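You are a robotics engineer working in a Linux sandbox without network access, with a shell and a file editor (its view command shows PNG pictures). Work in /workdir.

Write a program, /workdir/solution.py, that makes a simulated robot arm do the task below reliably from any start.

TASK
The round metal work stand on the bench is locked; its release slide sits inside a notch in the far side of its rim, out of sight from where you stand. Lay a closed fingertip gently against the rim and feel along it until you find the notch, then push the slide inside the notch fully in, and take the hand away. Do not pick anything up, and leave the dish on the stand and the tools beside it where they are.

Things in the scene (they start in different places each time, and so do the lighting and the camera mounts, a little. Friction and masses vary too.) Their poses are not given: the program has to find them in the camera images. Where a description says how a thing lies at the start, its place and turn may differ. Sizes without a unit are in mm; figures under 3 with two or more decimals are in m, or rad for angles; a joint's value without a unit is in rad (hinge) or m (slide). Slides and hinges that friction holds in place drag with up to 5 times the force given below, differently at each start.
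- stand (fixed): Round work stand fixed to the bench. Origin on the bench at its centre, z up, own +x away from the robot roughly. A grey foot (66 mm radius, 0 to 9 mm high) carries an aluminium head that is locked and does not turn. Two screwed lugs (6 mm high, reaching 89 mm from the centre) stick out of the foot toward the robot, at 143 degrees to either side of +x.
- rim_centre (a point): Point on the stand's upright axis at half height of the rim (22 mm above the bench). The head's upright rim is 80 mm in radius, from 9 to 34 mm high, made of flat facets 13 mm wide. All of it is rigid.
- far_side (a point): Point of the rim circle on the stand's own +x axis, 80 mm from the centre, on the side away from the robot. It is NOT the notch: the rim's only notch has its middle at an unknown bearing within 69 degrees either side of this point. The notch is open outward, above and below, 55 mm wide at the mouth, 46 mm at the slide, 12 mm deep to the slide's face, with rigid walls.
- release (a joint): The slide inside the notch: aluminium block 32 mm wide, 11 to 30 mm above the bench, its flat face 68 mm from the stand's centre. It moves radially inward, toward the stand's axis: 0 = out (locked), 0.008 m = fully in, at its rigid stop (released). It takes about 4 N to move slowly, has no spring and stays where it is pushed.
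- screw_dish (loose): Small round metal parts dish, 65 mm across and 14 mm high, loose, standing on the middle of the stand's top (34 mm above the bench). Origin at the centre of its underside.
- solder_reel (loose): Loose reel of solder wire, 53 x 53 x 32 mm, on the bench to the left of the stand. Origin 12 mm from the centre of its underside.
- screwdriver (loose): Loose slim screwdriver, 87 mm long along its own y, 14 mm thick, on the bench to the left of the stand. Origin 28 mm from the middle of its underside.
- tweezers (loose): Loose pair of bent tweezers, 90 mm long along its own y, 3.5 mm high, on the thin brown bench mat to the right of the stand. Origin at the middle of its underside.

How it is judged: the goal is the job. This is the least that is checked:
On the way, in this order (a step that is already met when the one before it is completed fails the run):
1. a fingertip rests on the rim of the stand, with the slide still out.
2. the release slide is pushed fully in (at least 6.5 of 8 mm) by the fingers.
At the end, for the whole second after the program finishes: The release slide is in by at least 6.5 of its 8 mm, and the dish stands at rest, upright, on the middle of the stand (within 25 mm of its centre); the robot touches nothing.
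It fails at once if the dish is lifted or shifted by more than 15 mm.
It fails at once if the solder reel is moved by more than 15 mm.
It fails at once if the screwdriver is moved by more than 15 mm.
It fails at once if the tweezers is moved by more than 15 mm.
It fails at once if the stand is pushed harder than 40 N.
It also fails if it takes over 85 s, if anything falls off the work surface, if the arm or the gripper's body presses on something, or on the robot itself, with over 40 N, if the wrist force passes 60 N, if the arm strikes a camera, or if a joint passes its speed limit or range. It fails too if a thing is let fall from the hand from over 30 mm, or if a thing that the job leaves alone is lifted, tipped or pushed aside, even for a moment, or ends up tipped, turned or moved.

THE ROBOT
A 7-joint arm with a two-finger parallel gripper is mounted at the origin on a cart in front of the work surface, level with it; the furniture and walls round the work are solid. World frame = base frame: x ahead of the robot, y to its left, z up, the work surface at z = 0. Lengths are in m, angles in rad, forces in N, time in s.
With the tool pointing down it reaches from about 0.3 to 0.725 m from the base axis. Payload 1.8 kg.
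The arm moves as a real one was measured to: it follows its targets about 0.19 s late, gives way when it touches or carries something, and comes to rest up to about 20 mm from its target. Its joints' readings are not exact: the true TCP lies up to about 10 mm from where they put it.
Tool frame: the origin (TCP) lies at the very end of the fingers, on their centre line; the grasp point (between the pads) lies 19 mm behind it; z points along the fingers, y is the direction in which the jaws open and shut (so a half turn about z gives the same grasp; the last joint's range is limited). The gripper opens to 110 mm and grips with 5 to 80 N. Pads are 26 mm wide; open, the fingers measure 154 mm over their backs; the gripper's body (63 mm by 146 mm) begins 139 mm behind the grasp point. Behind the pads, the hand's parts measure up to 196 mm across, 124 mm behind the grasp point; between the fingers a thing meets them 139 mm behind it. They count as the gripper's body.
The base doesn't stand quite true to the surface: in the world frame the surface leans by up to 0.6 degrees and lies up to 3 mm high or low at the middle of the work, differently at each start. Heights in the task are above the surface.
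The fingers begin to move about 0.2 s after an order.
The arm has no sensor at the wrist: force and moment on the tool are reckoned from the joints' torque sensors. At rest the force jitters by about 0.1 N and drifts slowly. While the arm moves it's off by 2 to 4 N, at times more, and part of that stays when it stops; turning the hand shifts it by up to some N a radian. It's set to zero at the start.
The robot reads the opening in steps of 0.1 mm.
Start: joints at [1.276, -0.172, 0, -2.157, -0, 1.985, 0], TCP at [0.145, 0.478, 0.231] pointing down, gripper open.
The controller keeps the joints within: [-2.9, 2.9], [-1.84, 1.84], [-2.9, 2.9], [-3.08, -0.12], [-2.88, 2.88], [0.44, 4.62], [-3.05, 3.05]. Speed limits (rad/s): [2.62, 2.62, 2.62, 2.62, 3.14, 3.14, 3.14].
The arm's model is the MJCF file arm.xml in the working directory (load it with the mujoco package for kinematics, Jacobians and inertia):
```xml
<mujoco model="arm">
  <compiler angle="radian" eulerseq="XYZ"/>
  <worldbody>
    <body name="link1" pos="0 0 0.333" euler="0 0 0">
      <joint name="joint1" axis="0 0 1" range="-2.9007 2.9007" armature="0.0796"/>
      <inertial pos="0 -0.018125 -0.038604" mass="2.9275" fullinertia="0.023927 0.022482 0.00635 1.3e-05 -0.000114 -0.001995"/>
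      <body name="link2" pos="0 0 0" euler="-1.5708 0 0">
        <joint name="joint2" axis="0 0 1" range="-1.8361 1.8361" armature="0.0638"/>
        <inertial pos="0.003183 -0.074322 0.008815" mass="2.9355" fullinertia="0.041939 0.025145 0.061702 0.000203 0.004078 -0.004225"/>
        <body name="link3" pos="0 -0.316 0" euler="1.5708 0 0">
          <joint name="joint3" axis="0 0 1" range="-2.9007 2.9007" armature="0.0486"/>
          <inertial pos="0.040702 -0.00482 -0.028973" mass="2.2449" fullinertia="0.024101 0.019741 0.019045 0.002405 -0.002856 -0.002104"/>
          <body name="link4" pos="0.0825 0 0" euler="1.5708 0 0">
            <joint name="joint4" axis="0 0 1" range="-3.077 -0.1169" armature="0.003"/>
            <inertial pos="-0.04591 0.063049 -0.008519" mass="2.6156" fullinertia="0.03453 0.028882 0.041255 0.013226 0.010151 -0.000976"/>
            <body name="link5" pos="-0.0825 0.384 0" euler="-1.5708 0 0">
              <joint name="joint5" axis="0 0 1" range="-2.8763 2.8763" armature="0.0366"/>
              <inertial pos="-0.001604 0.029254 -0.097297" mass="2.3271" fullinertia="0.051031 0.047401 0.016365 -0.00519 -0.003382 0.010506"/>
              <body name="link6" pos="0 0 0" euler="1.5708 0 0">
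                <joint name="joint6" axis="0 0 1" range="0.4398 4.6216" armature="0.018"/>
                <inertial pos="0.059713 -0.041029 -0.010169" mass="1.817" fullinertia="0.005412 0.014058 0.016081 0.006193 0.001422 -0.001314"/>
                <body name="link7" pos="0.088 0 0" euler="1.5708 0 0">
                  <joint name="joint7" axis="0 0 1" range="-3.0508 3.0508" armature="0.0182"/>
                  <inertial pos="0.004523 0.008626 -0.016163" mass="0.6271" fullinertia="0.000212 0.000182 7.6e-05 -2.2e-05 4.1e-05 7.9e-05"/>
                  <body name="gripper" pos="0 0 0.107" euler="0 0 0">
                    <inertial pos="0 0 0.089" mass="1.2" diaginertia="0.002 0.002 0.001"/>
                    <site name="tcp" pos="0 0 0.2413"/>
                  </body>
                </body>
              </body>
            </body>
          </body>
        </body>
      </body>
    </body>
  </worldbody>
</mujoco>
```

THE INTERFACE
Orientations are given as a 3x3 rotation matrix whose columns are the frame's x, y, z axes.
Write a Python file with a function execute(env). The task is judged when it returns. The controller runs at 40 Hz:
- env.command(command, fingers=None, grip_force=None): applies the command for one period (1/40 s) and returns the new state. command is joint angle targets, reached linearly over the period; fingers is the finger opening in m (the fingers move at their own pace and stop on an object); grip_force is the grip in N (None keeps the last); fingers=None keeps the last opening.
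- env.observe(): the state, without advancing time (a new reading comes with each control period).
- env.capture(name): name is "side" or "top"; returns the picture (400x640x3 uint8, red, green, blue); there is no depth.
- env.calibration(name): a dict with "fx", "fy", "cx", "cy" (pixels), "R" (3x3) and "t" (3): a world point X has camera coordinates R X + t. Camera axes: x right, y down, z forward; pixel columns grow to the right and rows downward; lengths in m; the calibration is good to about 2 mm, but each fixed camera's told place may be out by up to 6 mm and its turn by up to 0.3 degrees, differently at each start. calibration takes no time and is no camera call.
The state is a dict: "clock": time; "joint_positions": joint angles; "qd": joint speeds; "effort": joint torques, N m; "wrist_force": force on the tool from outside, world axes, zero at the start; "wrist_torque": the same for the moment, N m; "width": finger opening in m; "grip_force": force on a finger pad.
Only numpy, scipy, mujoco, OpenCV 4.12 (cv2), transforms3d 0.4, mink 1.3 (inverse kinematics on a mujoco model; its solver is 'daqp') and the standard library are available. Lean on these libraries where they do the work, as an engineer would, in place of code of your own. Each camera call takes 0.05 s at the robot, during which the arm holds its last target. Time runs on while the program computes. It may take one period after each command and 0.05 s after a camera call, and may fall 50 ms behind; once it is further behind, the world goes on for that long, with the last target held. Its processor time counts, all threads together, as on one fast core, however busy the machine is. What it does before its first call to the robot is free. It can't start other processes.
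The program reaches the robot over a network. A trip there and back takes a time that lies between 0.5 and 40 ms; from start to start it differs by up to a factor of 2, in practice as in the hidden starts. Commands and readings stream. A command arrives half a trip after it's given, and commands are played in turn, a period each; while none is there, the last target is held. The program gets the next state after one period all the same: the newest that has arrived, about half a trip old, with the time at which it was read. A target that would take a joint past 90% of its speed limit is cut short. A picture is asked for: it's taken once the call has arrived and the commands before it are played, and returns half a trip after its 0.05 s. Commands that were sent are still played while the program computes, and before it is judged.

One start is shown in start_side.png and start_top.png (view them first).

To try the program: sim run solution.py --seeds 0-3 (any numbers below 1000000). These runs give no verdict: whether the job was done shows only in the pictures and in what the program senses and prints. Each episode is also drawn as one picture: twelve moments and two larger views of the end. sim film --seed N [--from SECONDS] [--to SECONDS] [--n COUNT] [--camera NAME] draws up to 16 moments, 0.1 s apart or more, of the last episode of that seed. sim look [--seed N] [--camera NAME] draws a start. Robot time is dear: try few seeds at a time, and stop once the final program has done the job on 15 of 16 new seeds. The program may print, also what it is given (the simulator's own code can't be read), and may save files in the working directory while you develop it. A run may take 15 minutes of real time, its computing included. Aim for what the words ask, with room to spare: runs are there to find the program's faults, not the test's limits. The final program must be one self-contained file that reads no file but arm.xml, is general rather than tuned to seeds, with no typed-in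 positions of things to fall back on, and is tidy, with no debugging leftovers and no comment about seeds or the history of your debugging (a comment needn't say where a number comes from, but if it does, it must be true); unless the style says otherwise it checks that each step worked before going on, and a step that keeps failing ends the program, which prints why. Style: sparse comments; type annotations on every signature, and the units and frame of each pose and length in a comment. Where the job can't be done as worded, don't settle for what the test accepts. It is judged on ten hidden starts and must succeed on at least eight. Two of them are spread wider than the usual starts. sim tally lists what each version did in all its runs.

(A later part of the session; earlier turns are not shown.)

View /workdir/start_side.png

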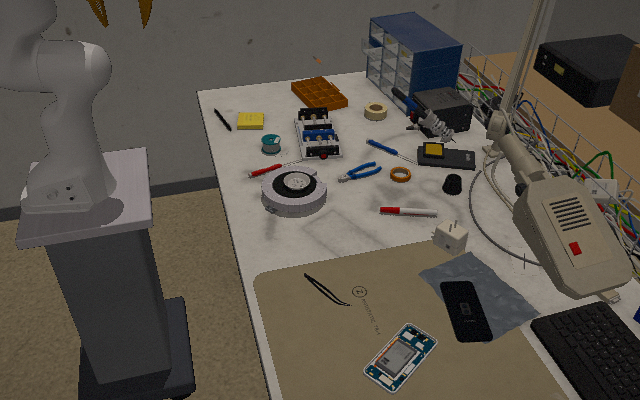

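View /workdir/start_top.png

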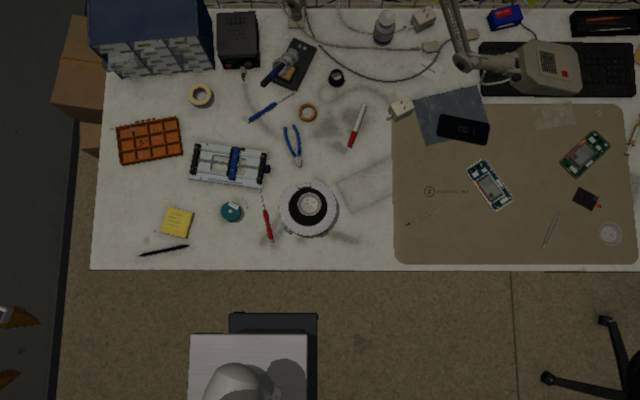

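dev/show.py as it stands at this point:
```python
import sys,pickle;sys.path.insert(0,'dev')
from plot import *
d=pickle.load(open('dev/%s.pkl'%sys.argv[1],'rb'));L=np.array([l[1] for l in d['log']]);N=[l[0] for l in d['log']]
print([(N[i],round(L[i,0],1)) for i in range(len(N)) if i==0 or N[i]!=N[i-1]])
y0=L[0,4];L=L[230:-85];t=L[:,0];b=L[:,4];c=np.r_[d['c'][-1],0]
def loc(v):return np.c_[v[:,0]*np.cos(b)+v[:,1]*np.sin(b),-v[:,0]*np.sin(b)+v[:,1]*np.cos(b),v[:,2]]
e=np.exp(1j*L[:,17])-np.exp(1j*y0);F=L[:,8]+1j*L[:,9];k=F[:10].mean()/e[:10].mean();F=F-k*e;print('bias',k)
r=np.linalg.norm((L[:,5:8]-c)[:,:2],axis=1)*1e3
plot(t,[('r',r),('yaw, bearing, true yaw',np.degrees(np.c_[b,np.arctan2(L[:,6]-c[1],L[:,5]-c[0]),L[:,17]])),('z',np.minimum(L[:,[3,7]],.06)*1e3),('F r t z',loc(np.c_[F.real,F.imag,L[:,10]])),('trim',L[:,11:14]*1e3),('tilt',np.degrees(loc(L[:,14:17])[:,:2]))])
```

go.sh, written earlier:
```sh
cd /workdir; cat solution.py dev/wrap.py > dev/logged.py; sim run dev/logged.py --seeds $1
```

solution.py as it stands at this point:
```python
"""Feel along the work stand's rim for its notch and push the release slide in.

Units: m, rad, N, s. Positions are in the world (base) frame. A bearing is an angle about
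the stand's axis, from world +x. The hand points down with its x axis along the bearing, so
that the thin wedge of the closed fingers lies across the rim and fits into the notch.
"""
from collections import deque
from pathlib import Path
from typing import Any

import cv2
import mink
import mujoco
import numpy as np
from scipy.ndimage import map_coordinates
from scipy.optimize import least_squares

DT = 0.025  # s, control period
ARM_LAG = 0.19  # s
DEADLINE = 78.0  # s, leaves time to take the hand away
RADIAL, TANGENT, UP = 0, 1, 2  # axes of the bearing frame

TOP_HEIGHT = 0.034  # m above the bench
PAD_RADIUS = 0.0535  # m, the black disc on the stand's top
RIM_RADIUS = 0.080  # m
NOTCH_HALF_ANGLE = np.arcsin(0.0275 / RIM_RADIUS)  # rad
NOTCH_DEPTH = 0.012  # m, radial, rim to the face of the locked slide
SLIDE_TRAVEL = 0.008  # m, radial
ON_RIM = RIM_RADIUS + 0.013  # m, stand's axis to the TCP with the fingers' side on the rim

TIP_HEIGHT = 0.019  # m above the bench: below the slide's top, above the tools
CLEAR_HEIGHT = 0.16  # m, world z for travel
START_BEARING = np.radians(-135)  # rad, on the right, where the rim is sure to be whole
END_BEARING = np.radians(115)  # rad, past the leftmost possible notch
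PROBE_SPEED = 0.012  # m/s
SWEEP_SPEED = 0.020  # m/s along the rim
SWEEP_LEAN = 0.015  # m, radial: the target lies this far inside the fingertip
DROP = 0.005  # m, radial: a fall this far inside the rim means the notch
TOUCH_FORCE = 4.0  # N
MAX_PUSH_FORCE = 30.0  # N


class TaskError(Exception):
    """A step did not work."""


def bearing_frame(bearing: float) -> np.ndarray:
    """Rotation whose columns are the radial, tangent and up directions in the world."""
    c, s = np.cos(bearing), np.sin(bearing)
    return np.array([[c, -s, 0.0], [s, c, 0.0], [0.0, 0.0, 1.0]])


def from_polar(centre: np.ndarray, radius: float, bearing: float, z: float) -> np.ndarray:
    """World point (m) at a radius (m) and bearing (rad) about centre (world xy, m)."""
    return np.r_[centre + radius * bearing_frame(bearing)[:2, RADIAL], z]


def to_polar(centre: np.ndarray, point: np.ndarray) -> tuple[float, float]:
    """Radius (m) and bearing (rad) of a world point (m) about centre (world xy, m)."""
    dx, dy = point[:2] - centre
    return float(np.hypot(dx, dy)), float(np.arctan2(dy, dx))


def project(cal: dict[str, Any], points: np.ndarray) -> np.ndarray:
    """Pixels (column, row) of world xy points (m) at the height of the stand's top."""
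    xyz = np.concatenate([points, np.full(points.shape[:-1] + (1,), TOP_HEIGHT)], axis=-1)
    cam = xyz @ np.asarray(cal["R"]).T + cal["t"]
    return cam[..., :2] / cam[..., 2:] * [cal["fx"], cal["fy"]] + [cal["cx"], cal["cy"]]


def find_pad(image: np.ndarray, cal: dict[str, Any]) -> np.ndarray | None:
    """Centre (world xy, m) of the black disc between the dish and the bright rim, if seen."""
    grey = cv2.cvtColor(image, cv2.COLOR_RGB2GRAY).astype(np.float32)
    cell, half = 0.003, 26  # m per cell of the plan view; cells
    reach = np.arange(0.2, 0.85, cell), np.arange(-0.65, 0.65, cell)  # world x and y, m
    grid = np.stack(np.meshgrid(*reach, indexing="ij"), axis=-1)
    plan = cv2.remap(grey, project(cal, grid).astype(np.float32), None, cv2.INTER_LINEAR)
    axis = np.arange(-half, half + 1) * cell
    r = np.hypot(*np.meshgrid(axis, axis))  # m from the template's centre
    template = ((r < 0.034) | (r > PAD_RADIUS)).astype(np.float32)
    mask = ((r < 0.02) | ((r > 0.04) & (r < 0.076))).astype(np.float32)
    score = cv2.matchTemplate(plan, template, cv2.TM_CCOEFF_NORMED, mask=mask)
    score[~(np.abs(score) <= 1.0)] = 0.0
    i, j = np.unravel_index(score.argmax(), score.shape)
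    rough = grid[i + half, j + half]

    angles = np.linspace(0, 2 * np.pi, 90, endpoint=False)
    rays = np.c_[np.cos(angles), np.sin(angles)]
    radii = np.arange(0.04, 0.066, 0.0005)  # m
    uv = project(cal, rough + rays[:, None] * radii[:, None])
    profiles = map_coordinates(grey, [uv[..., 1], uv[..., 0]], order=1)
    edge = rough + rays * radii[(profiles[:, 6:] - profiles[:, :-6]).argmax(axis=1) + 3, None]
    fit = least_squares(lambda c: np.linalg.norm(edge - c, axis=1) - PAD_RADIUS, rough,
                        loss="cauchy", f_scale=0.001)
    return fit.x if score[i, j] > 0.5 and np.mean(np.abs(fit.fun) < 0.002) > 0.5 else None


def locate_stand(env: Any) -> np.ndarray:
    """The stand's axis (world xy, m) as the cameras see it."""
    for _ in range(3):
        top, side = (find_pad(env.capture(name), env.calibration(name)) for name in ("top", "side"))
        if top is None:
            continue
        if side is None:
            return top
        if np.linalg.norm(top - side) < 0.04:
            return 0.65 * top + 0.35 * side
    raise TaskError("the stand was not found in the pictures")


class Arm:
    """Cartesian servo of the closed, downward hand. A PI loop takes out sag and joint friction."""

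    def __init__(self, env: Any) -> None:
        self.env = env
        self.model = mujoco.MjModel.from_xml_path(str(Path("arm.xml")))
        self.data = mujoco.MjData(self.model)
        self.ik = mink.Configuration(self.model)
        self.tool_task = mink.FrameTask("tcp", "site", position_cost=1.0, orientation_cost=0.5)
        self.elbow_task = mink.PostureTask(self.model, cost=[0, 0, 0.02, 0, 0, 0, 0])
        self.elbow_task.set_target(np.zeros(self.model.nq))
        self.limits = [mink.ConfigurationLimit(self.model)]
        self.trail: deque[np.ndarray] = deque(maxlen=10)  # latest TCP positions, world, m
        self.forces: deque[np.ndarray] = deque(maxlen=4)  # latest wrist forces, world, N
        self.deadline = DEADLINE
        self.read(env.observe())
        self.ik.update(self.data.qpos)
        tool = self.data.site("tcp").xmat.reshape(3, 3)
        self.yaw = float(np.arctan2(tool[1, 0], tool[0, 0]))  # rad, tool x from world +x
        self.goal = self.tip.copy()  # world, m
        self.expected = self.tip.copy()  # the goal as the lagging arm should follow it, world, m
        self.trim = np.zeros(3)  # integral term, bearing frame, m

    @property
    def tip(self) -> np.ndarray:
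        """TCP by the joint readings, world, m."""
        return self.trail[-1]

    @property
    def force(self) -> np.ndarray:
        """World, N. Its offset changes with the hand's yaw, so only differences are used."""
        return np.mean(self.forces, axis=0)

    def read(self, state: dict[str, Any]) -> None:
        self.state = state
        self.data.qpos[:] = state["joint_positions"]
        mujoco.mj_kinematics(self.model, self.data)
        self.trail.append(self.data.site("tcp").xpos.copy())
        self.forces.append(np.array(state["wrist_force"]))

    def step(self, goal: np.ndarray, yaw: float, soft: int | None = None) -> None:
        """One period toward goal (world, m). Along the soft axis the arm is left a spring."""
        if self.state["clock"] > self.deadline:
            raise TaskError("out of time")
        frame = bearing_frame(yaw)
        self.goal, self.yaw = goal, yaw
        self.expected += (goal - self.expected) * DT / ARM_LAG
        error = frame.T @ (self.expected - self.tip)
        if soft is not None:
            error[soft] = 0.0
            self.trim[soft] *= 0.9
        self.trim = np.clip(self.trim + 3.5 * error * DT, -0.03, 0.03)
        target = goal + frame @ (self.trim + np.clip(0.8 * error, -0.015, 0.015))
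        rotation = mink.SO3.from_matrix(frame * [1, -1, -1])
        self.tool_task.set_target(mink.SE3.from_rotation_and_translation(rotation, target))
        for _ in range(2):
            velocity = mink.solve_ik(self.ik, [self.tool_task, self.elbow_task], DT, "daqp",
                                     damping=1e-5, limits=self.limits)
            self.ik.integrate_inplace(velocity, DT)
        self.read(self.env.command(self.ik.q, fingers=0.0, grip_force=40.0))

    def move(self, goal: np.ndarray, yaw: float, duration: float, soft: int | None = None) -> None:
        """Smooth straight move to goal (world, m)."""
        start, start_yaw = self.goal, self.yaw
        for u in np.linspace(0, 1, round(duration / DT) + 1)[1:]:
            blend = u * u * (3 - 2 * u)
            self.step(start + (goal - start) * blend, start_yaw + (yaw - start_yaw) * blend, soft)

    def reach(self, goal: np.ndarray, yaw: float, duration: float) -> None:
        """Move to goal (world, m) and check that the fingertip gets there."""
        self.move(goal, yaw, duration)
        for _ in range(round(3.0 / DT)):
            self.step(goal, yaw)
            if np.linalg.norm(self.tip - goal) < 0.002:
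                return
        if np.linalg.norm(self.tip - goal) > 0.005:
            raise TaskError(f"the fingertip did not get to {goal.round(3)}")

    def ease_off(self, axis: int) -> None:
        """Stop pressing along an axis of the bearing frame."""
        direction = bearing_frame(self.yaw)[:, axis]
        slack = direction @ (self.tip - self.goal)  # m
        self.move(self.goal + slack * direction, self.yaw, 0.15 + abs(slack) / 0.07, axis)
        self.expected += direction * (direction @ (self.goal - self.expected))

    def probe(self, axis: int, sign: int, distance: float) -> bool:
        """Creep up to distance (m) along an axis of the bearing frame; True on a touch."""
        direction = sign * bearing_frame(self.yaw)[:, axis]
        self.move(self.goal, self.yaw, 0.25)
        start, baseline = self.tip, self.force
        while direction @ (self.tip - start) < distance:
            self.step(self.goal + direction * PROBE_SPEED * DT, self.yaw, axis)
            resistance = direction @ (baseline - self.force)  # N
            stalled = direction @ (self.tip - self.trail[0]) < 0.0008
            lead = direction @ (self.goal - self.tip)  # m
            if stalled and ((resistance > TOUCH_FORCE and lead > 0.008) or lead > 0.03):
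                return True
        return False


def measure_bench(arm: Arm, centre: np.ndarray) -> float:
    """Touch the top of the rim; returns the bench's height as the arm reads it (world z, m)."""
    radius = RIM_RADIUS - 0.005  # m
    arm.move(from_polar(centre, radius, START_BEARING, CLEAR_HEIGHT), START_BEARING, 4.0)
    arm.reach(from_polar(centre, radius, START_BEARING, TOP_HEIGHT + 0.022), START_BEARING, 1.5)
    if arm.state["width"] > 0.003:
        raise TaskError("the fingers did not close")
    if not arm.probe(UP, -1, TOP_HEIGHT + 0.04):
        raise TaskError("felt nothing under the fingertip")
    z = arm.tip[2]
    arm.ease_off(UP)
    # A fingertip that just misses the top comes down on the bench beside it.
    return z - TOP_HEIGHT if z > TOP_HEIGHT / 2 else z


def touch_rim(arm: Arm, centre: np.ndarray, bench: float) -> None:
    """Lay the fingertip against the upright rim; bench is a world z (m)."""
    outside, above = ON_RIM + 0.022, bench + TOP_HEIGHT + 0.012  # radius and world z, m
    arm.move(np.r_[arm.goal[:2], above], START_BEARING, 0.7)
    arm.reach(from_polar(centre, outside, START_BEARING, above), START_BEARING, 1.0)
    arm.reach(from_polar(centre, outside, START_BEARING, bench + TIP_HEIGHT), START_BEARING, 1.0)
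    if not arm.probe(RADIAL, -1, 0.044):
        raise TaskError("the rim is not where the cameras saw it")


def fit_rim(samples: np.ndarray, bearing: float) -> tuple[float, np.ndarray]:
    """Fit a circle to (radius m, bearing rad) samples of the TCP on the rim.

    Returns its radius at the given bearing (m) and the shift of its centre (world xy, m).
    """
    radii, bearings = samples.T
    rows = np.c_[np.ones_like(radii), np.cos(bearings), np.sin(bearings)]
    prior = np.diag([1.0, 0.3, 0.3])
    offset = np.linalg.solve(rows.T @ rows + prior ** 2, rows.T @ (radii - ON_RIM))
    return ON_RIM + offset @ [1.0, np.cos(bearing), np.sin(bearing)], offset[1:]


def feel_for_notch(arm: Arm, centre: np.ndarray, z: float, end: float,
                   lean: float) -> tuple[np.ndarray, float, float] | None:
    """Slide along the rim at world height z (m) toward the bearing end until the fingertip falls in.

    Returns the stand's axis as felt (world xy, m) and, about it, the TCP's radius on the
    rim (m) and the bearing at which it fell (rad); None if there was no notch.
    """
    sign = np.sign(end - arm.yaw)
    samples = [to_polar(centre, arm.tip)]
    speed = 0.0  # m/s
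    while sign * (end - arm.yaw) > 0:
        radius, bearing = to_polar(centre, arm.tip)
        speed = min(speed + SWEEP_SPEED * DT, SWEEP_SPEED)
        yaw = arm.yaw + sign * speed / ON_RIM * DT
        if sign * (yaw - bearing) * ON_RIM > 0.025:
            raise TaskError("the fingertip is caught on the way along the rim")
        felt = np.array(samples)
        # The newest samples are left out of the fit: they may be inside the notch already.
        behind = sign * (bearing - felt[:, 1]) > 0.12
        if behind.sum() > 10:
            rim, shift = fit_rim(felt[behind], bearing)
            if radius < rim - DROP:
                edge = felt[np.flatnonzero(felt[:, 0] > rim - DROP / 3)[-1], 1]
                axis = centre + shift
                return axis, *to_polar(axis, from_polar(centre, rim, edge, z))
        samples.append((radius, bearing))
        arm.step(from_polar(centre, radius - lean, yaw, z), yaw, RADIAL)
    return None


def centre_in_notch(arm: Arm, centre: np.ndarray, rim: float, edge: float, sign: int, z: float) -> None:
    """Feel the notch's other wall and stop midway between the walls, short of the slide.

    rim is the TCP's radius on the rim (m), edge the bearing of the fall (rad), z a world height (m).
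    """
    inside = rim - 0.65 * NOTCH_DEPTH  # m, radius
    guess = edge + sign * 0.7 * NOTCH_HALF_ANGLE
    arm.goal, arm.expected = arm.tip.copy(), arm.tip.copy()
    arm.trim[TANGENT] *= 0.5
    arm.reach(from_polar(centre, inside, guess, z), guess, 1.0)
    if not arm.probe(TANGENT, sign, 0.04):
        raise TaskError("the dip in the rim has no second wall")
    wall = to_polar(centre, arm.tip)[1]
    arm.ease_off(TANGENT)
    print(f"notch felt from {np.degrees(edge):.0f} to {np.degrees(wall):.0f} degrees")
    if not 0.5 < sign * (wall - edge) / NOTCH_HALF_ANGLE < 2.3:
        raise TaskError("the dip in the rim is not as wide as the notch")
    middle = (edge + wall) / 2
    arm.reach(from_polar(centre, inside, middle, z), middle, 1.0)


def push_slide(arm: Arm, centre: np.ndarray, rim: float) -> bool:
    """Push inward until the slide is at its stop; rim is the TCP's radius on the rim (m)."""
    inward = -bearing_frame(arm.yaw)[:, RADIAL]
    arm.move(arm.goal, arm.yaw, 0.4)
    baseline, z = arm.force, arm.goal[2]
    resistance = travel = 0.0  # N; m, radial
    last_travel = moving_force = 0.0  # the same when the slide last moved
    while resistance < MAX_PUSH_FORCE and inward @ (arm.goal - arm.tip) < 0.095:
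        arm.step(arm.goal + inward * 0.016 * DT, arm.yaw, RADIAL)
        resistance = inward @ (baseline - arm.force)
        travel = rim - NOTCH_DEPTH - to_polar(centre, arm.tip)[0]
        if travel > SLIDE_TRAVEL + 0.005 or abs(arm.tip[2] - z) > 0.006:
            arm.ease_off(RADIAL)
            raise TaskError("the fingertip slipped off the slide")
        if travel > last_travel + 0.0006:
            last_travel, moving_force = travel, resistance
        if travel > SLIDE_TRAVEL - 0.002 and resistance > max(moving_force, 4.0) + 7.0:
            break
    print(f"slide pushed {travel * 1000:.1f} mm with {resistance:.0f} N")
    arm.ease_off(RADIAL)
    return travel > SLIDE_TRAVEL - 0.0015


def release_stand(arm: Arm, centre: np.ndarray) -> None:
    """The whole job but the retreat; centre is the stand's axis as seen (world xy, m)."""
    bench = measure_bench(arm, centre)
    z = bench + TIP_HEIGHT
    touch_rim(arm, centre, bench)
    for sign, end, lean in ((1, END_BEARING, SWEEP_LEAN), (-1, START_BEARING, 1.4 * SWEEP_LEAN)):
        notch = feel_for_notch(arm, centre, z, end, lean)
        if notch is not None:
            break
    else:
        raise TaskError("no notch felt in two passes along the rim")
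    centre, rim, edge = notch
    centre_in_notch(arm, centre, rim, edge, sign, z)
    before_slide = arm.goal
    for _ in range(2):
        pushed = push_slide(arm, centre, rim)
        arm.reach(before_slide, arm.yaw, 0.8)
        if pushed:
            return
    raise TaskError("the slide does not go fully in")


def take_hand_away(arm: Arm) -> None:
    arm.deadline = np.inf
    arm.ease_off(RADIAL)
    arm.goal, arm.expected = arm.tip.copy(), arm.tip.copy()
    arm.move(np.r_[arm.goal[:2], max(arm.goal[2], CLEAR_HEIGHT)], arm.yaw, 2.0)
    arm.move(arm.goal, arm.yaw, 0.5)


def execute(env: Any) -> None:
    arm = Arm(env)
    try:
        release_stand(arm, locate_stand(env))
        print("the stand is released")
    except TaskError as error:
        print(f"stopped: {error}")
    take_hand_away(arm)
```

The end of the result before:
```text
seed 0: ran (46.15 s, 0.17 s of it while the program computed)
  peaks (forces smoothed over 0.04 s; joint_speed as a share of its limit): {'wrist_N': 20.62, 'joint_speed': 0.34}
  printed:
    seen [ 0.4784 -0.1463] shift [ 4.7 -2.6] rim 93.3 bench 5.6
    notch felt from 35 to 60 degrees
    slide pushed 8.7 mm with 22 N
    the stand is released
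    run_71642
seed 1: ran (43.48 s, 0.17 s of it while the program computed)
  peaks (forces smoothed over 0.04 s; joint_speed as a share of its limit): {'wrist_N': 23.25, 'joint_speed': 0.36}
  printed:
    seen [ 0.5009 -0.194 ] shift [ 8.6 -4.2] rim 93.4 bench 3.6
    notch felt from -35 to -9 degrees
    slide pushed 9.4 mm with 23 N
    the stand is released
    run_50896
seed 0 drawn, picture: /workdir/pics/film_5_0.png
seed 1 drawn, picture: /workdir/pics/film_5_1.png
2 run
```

```bash
cd /workdir; python dev/show.py run_50896; cp z.png z2.png; python dev/show.py run_71642
cat > dev/ba.py <<'E'
import sys,pickle,cv2,numpy as np
sys.path.insert(0,'.')
from solution import project,find_pad
T=[]
for r in sys.argv[1:]:
    d=pickle.load(open('dev/%s.pkl'%r,'rb'));row=[]
    for n in('top','side'):
        a,cal=d['a'][n];u,v=project(cal,find_pad(a,cal)).astype(int)
        for im in(a,d['b'][n]): row.append(cv2.resize(im[v-50:v+50,u-60:u+60],None,fx=4,fy=4,interpolation=cv2.INTER_CUBIC))
    T.append(np.hstack(row))
cv2.imwrite('z3.png',np.vstack(T)[...,::-1])
E
python dev/ba.py run_71642 run_50896
```

View /workdir/z.png

View /workdir/z2.png

View /workdir/z3.png

```text
[('measure_bench', np.float64(0.5)), ('touch_rim', np.float64(9.4)), ('feel_for_notch', np.float64(16.4)), ('centre_in_notch', np.float64(25.2)), ('push_slide', np.float64(31.3)), ('release_stand', np.float64(38.6)), ('take_hand_away', np.float64(39.4))]
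bias (-2.567901632325817-4.655203586716793j)
[('measure_bench', np.float64(0.5)), ('touch_rim', np.float64(9.6)), ('feel_for_notch', np.float64(15.9)), ('centre_in_notch', np.float64(30.1)), ('push_slide', np.float64(36.0)), ('release_stand', np.float64(41.2)), ('take_hand_away', np.float64(42.1))]
bias (5.957450565458448+0.024645033914816355j)
```

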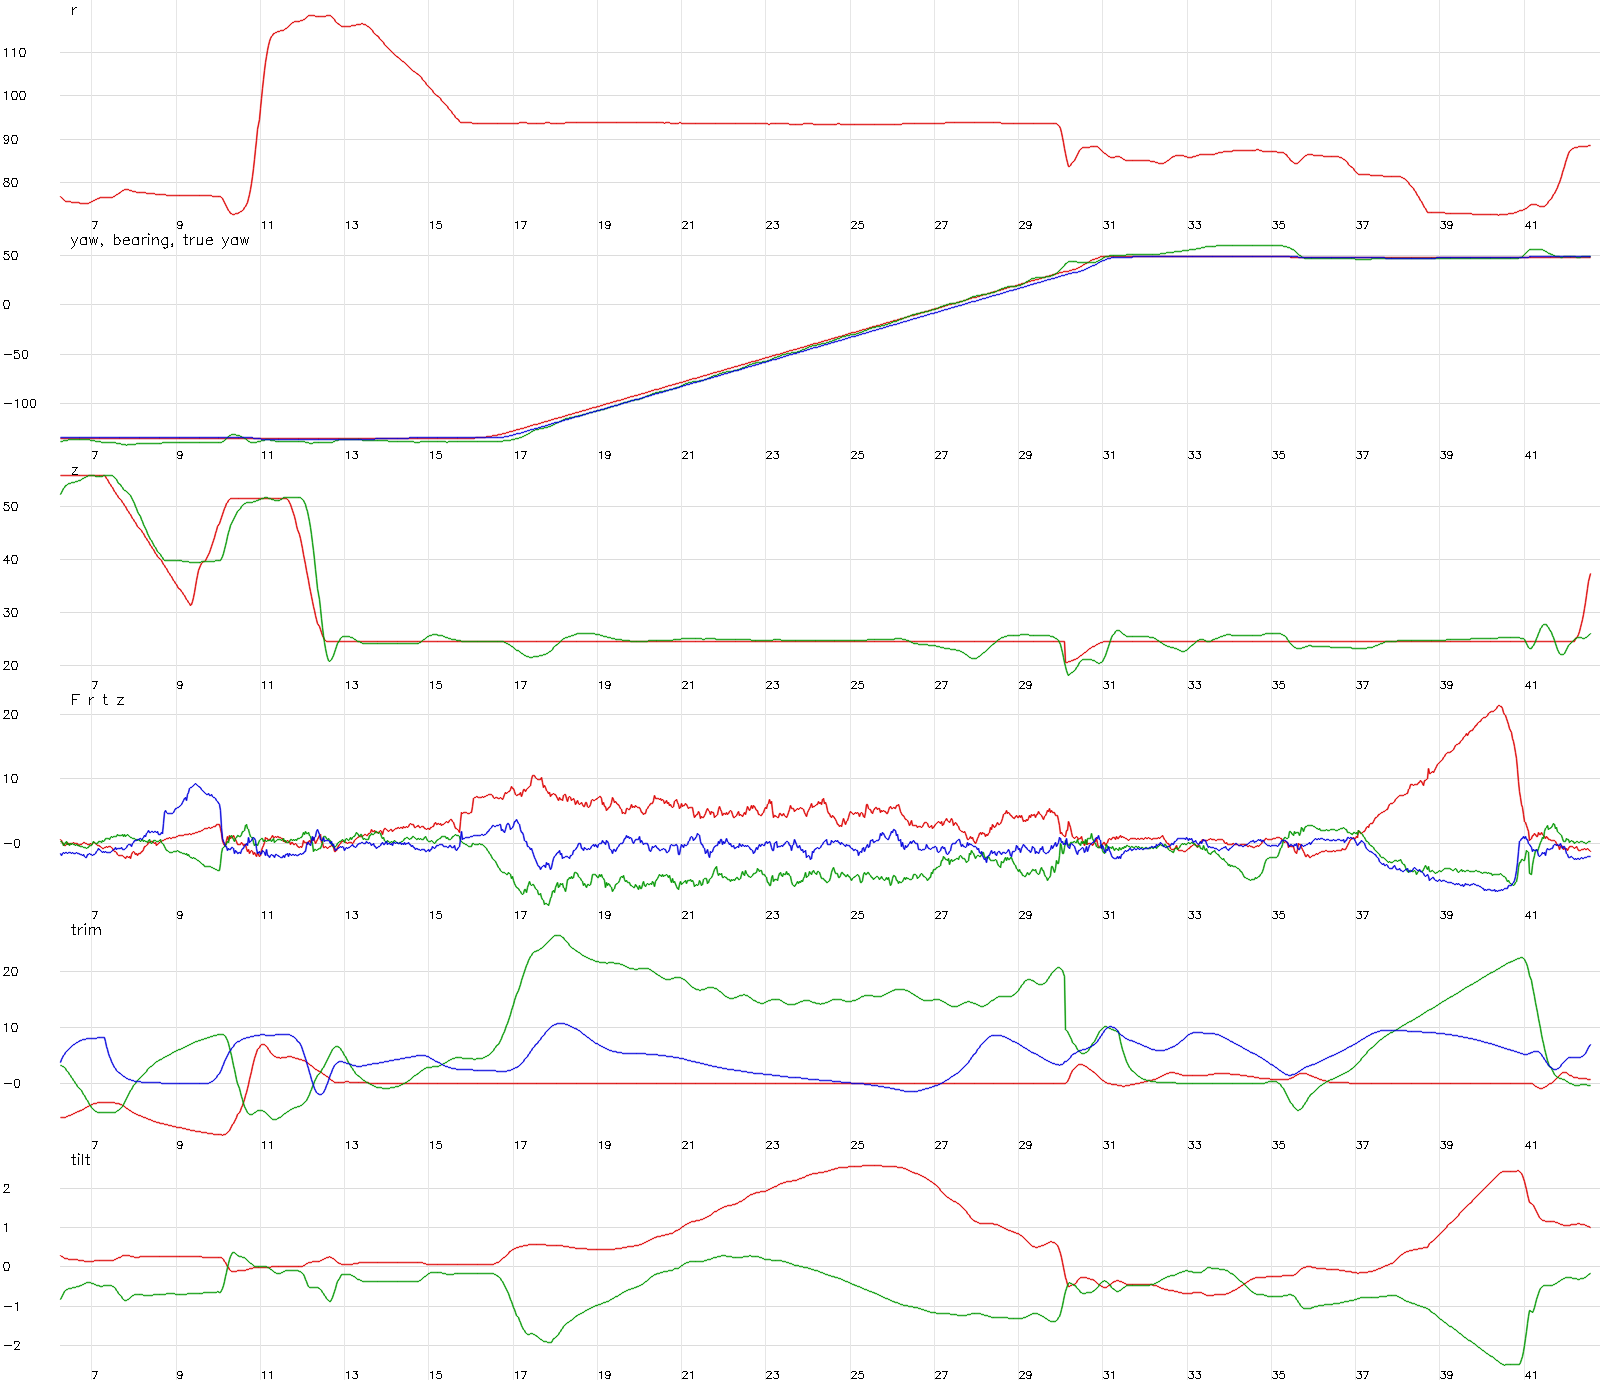

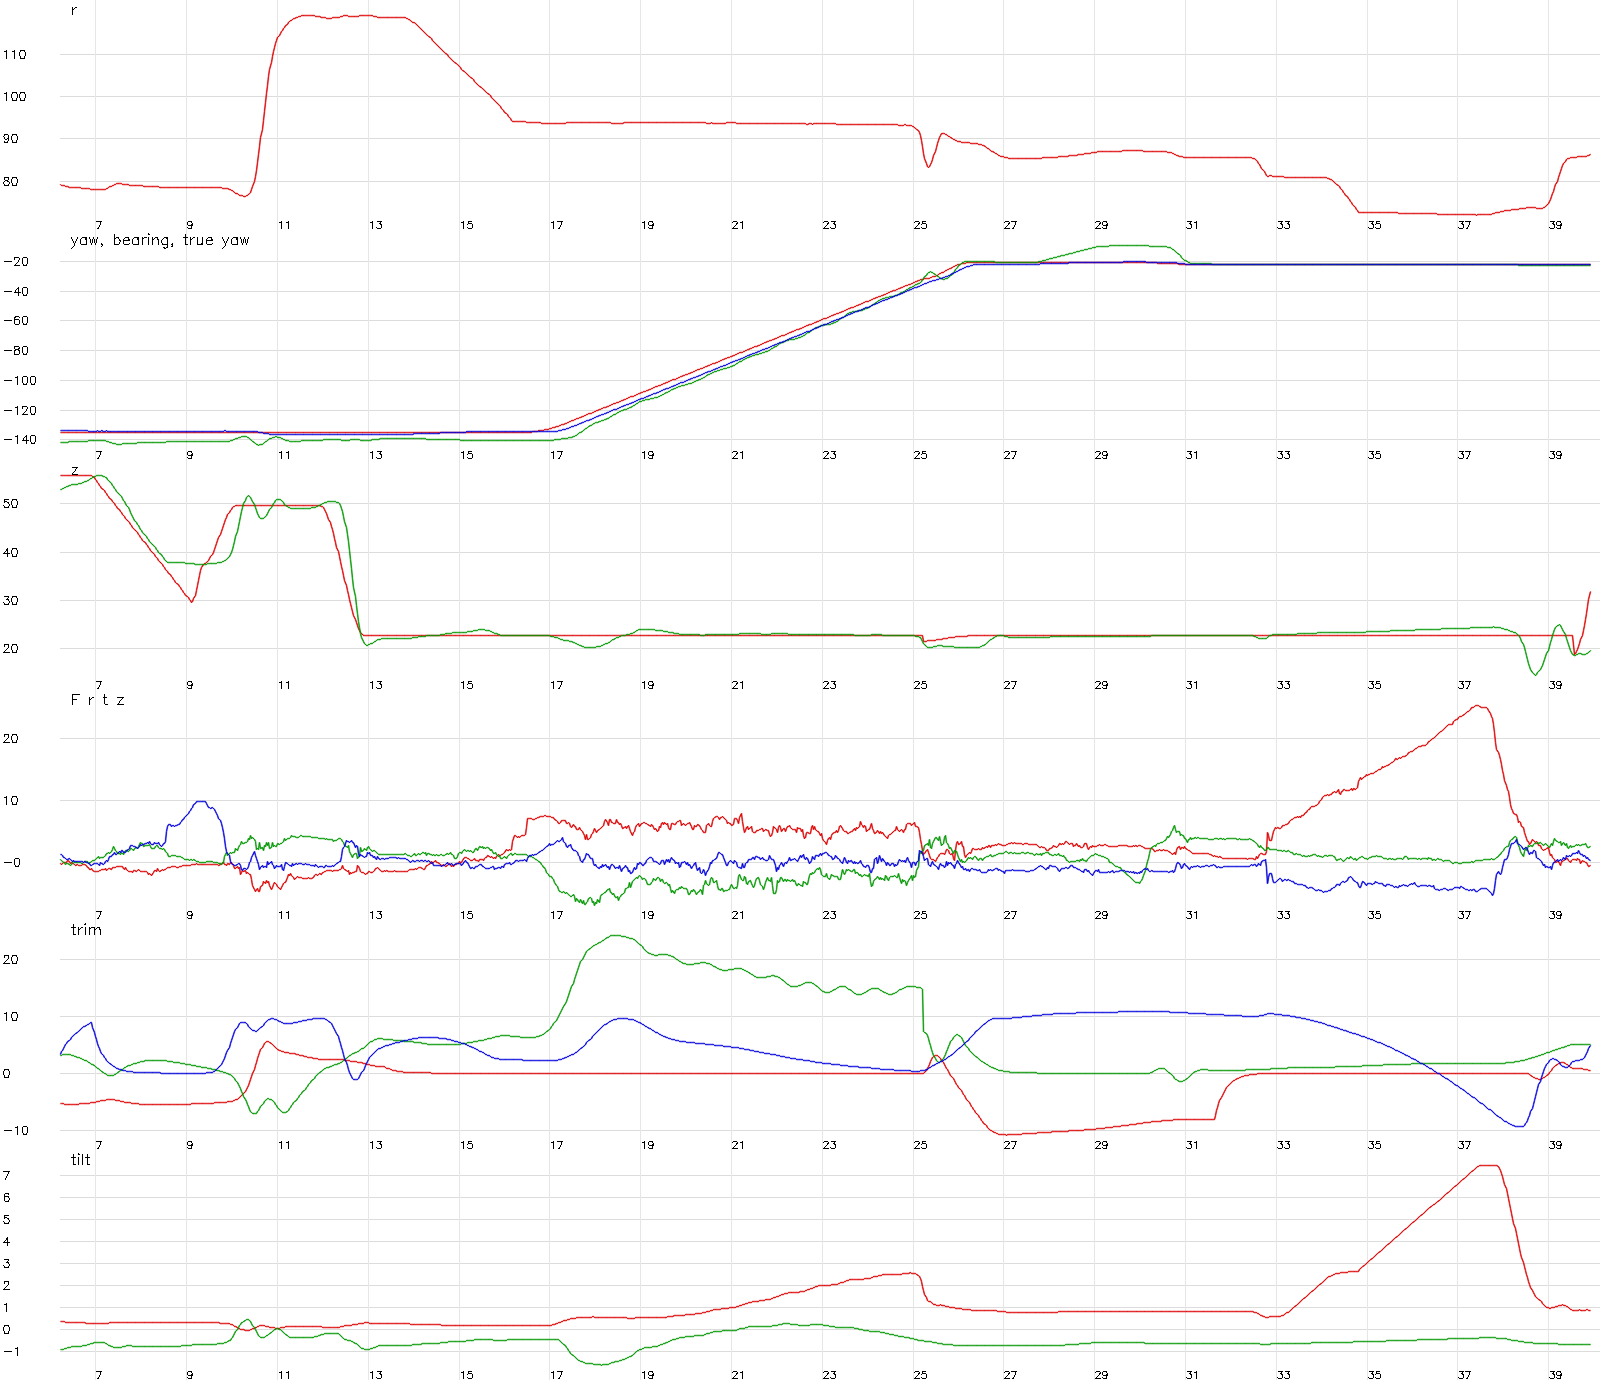

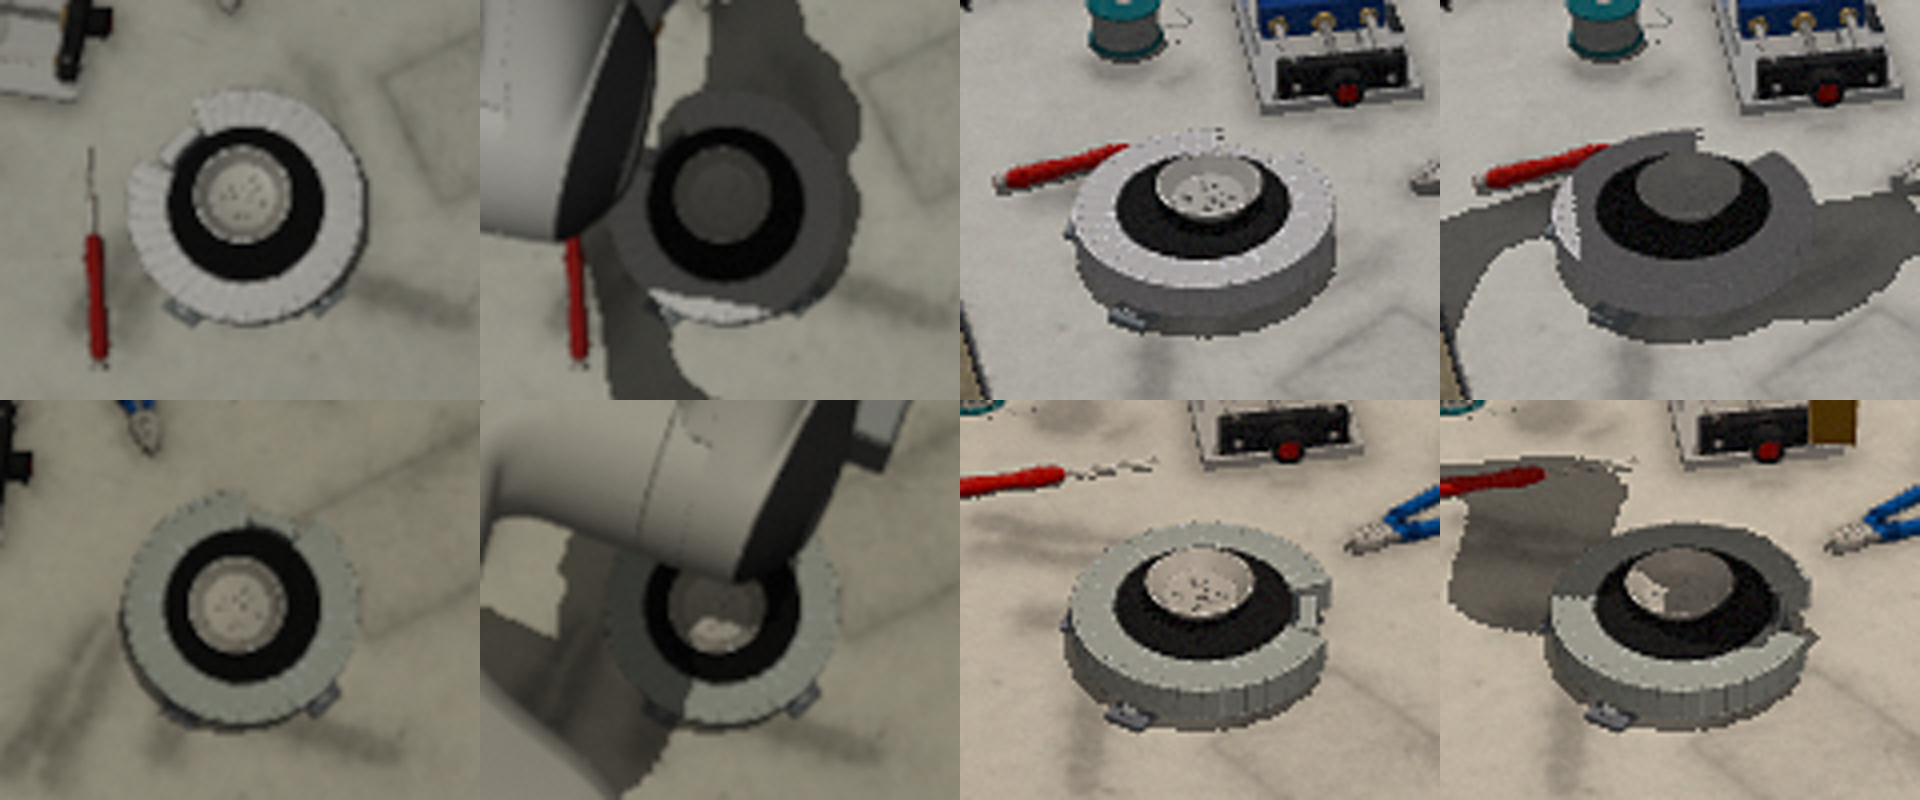

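```bash
cd /workdir; python - <<'E'
s=open('solution.py').read()
def rep(a,b):
    global s
    assert s.count(a)==1,a
    s=s.replace(a,b)
rep("from pathlib import Path\n","")
rep('str(Path("arm.xml"))','"arm.xml"')
rep("""        if soft is not None:
            error[soft] = 0.0
            self.trim[soft] *= 0.9
        self.trim = np.clip(self.trim + 3.5 * error * DT, -0.03, 0.03)
""","""        deadband = 0.0  # m
        if soft is not None:
            error[soft] = 0.0
            self.trim[soft] *= 0.9
            if np.linalg.norm(self.tip - self.trail[0]) < STALL:
                deadband = 0.003  # no wind-up while friction pins the fingertip
        growth = 3.5 * (error - np.clip(error, -deadband, deadband)) * DT
        self.trim = np.clip(self.trim + growth, -0.03, 0.03)
""")
rep("< 0.0008\n","< STALL\n")
rep("TOUCH_FORCE = 4.0","STALL = 0.0008  # m: less way than this in ten periods is a standstill\nTOUCH_FORCE = 4.0")
rep("TIP_HEIGHT = 0.019","TIP_HEIGHT = 0.020")
rep("SWEEP_LEAN = 0.015","SWEEP_LEAN = 0.016")
rep("np.radians(115)  # rad, past the leftmost possible notch","np.radians(100)  # rad, past the middle of the leftmost possible notch")
rep("sign * 0.7 * NOTCH","sign * 0.55 * NOTCH")
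rep("- z) > 0.006","- z) > 0.007")
rep("SLIDE_TRAVEL - 0.0015","SLIDE_TRAVEL - 0.0005")
rep("travel > SLIDE_TRAVEL - 0.002 and","travel > SLIDE_TRAVEL - 0.0005 and")
open('solution.py','w').write(s)
E
cat > dev/stats.py <<'E'
import sys,pickle,numpy as np
for r in sys.argv[1:]:
    d=pickle.load(open('dev/%s.pkl'%r,'rb'));L=np.array([l[1] for l in d['log']]);N=np.array([l[0] for l in d['log']])
    c=d['c'][-1];rr=np.linalg.norm(L[:,5:7]-c,axis=1)*1e3
    sw=N=='feel_for_notch';z0=L[sw,3][0]-.02;low=np.isin(N,['feel_for_notch','centre_in_notch','push_slide','release_stand']);p=N=='push_slide'
    e=np.exp(1j*L[:,17])-np.exp(1j*L[0,4]);F=L[:,8]+1j*L[:,9];F=F-F[230:240].mean()/e[230:240].mean()*e;Fr=(F*np.exp(-1j*L[:,4])).real
    print(r,'tip h %.1f..%.1f'%((L[low,7].min()-z0)*1e3,(L[low,7].max()-z0)*1e3),'rim r %.1f..%.1f'%(rr[sw][:-25].min(),rr[sw][:-25].max()),'Fr med %.1f max %.1f'%(np.median(Fr[sw]),Fr[sw].max()),'trimT %.0f'%(L[sw,12].max()*1e3),'top r %.0f'%rr[N=='measure_bench'][-1],'rmin %.1f'%rr[p].min(),'lead %.0f'%(np.linalg.norm(L[p,1:3]-L[p,5:7],axis=1).max()*1e3))
E
sh dev/go.sh 2-6 | tee dev/o.txt; R=$(grep -o 'run_[0-9]*' dev/o.txt); python dev/stats.py $R; python dev/ba.py $R
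```

View /workdir/z3.png

```text
seed 2: ran (43.34 s, 0.17 s of it while the program computed)
  peaks (forces smoothed over 0.04 s; joint_speed as a share of its limit): {'wrist_N': 14.57, 'joint_speed': 0.35}
  printed:
    seen [ 0.5749 -0.2169] shift [ 2.1 -5.1] rim 93.4 bench 3.0
    notch felt from 5 to 28 degrees
    slide pushed 8.8 mm with 16 N
    the stand is released
    run_6992
seed 3: ran (40.7 s, 0.2 s of it while the program computed)
  peaks (forces smoothed over 0.04 s; joint_speed as a share of its limit): {'wrist_N': 22.13, 'joint_speed': 0.42}
  printed:
    seen [ 0.4864 -0.2851] shift [5.4 3. ] rim 93.4 bench -0.2
    notch felt from -62 to -30 degrees
    slide pushed 9.0 mm with 20 N
    the stand is released
    run_49262
seed 4: ran (45.84 s, 0.17 s of it while the program computed)
  peaks (forces smoothed over 0.04 s; joint_speed as a share of its limit): {'wrist_N': 19.29, 'joint_speed': 0.37}
  printed:
    seen [ 0.5201 -0.2372] shift [10.9 -2.5] rim 93.5 bench 6.8
    notch felt from -2 to 29 degrees
    slide pushed 9.3 mm with 19 N
    the stand is released
    run_66143
seed 5: ran (40.03 s, 0.19 s of it while the program computed)
  peaks (forces smoothed over 0.04 s; joint_speed as a share of its limit): {'wrist_N': 21.62, 'joint_speed': 0.42}
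  printed:
    seen [ 0.4434 -0.2444] shift [ 7.2 -4. ] rim 93.8 bench 1.5
    notch felt from -84 to -51 degrees
    slide pushed 9.1 mm with 21 N
    the stand is released
    run_65177
seed 6: ran (47.84 s, 0.05 s of it while the program computed)
  peaks (forces smoothed over 0.04 s; joint_speed as a share of its limit): {'wrist_N': 20.5, 'joint_speed': 0.43}
  printed:
    seen [ 0.4573 -0.2772] shift [ 3.1 -4.3] rim 93.1 bench 6.4
    notch felt from 52 to 78 degrees
    slide pushed 9.2 mm with 22 N
    the stand is released
    run_83337
seed 2 drawn, picture: /workdir/pics/film_10_2.png
seed 3 drawn, picture: /workdir/pics/film_10_3.png
seed 4 drawn, picture: /workdir/pics/film_10_4.png
seed 5 drawn, picture: /workdir/pics/film_10_5.png
seed 6 drawn, picture: /workdir/pics/film_10_6.png
5 run
run_6992 tip h 15.9..25.3 rim r 93.2..93.9 Fr med 5.6 max 8.0 trimT 23 top r 73 rmin 72.6 lead 41
run_49262 tip h 14.3..22.8 rim r 92.7..93.2 Fr med 7.2 max 9.6 trimT 20 top r 81 rmin 72.4 lead 65
run_66143 tip h 14.1..23.6 rim r 93.4..94.4 Fr med 5.4 max 8.4 trimT 24 top r 81 rmin 72.2 lead 57
run_65177 tip h 15.6..25.0 rim r 93.0..93.6 Fr med 8.1 max 10.9 trimT 25 top r 78 rmin 72.7 lead 56
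run_83337 tip h 12.4..24.5 rim r 93.5..94.1 Fr med 5.5 max 9.3 trimT 25 top r 74 rmin 71.9 lead 54
```

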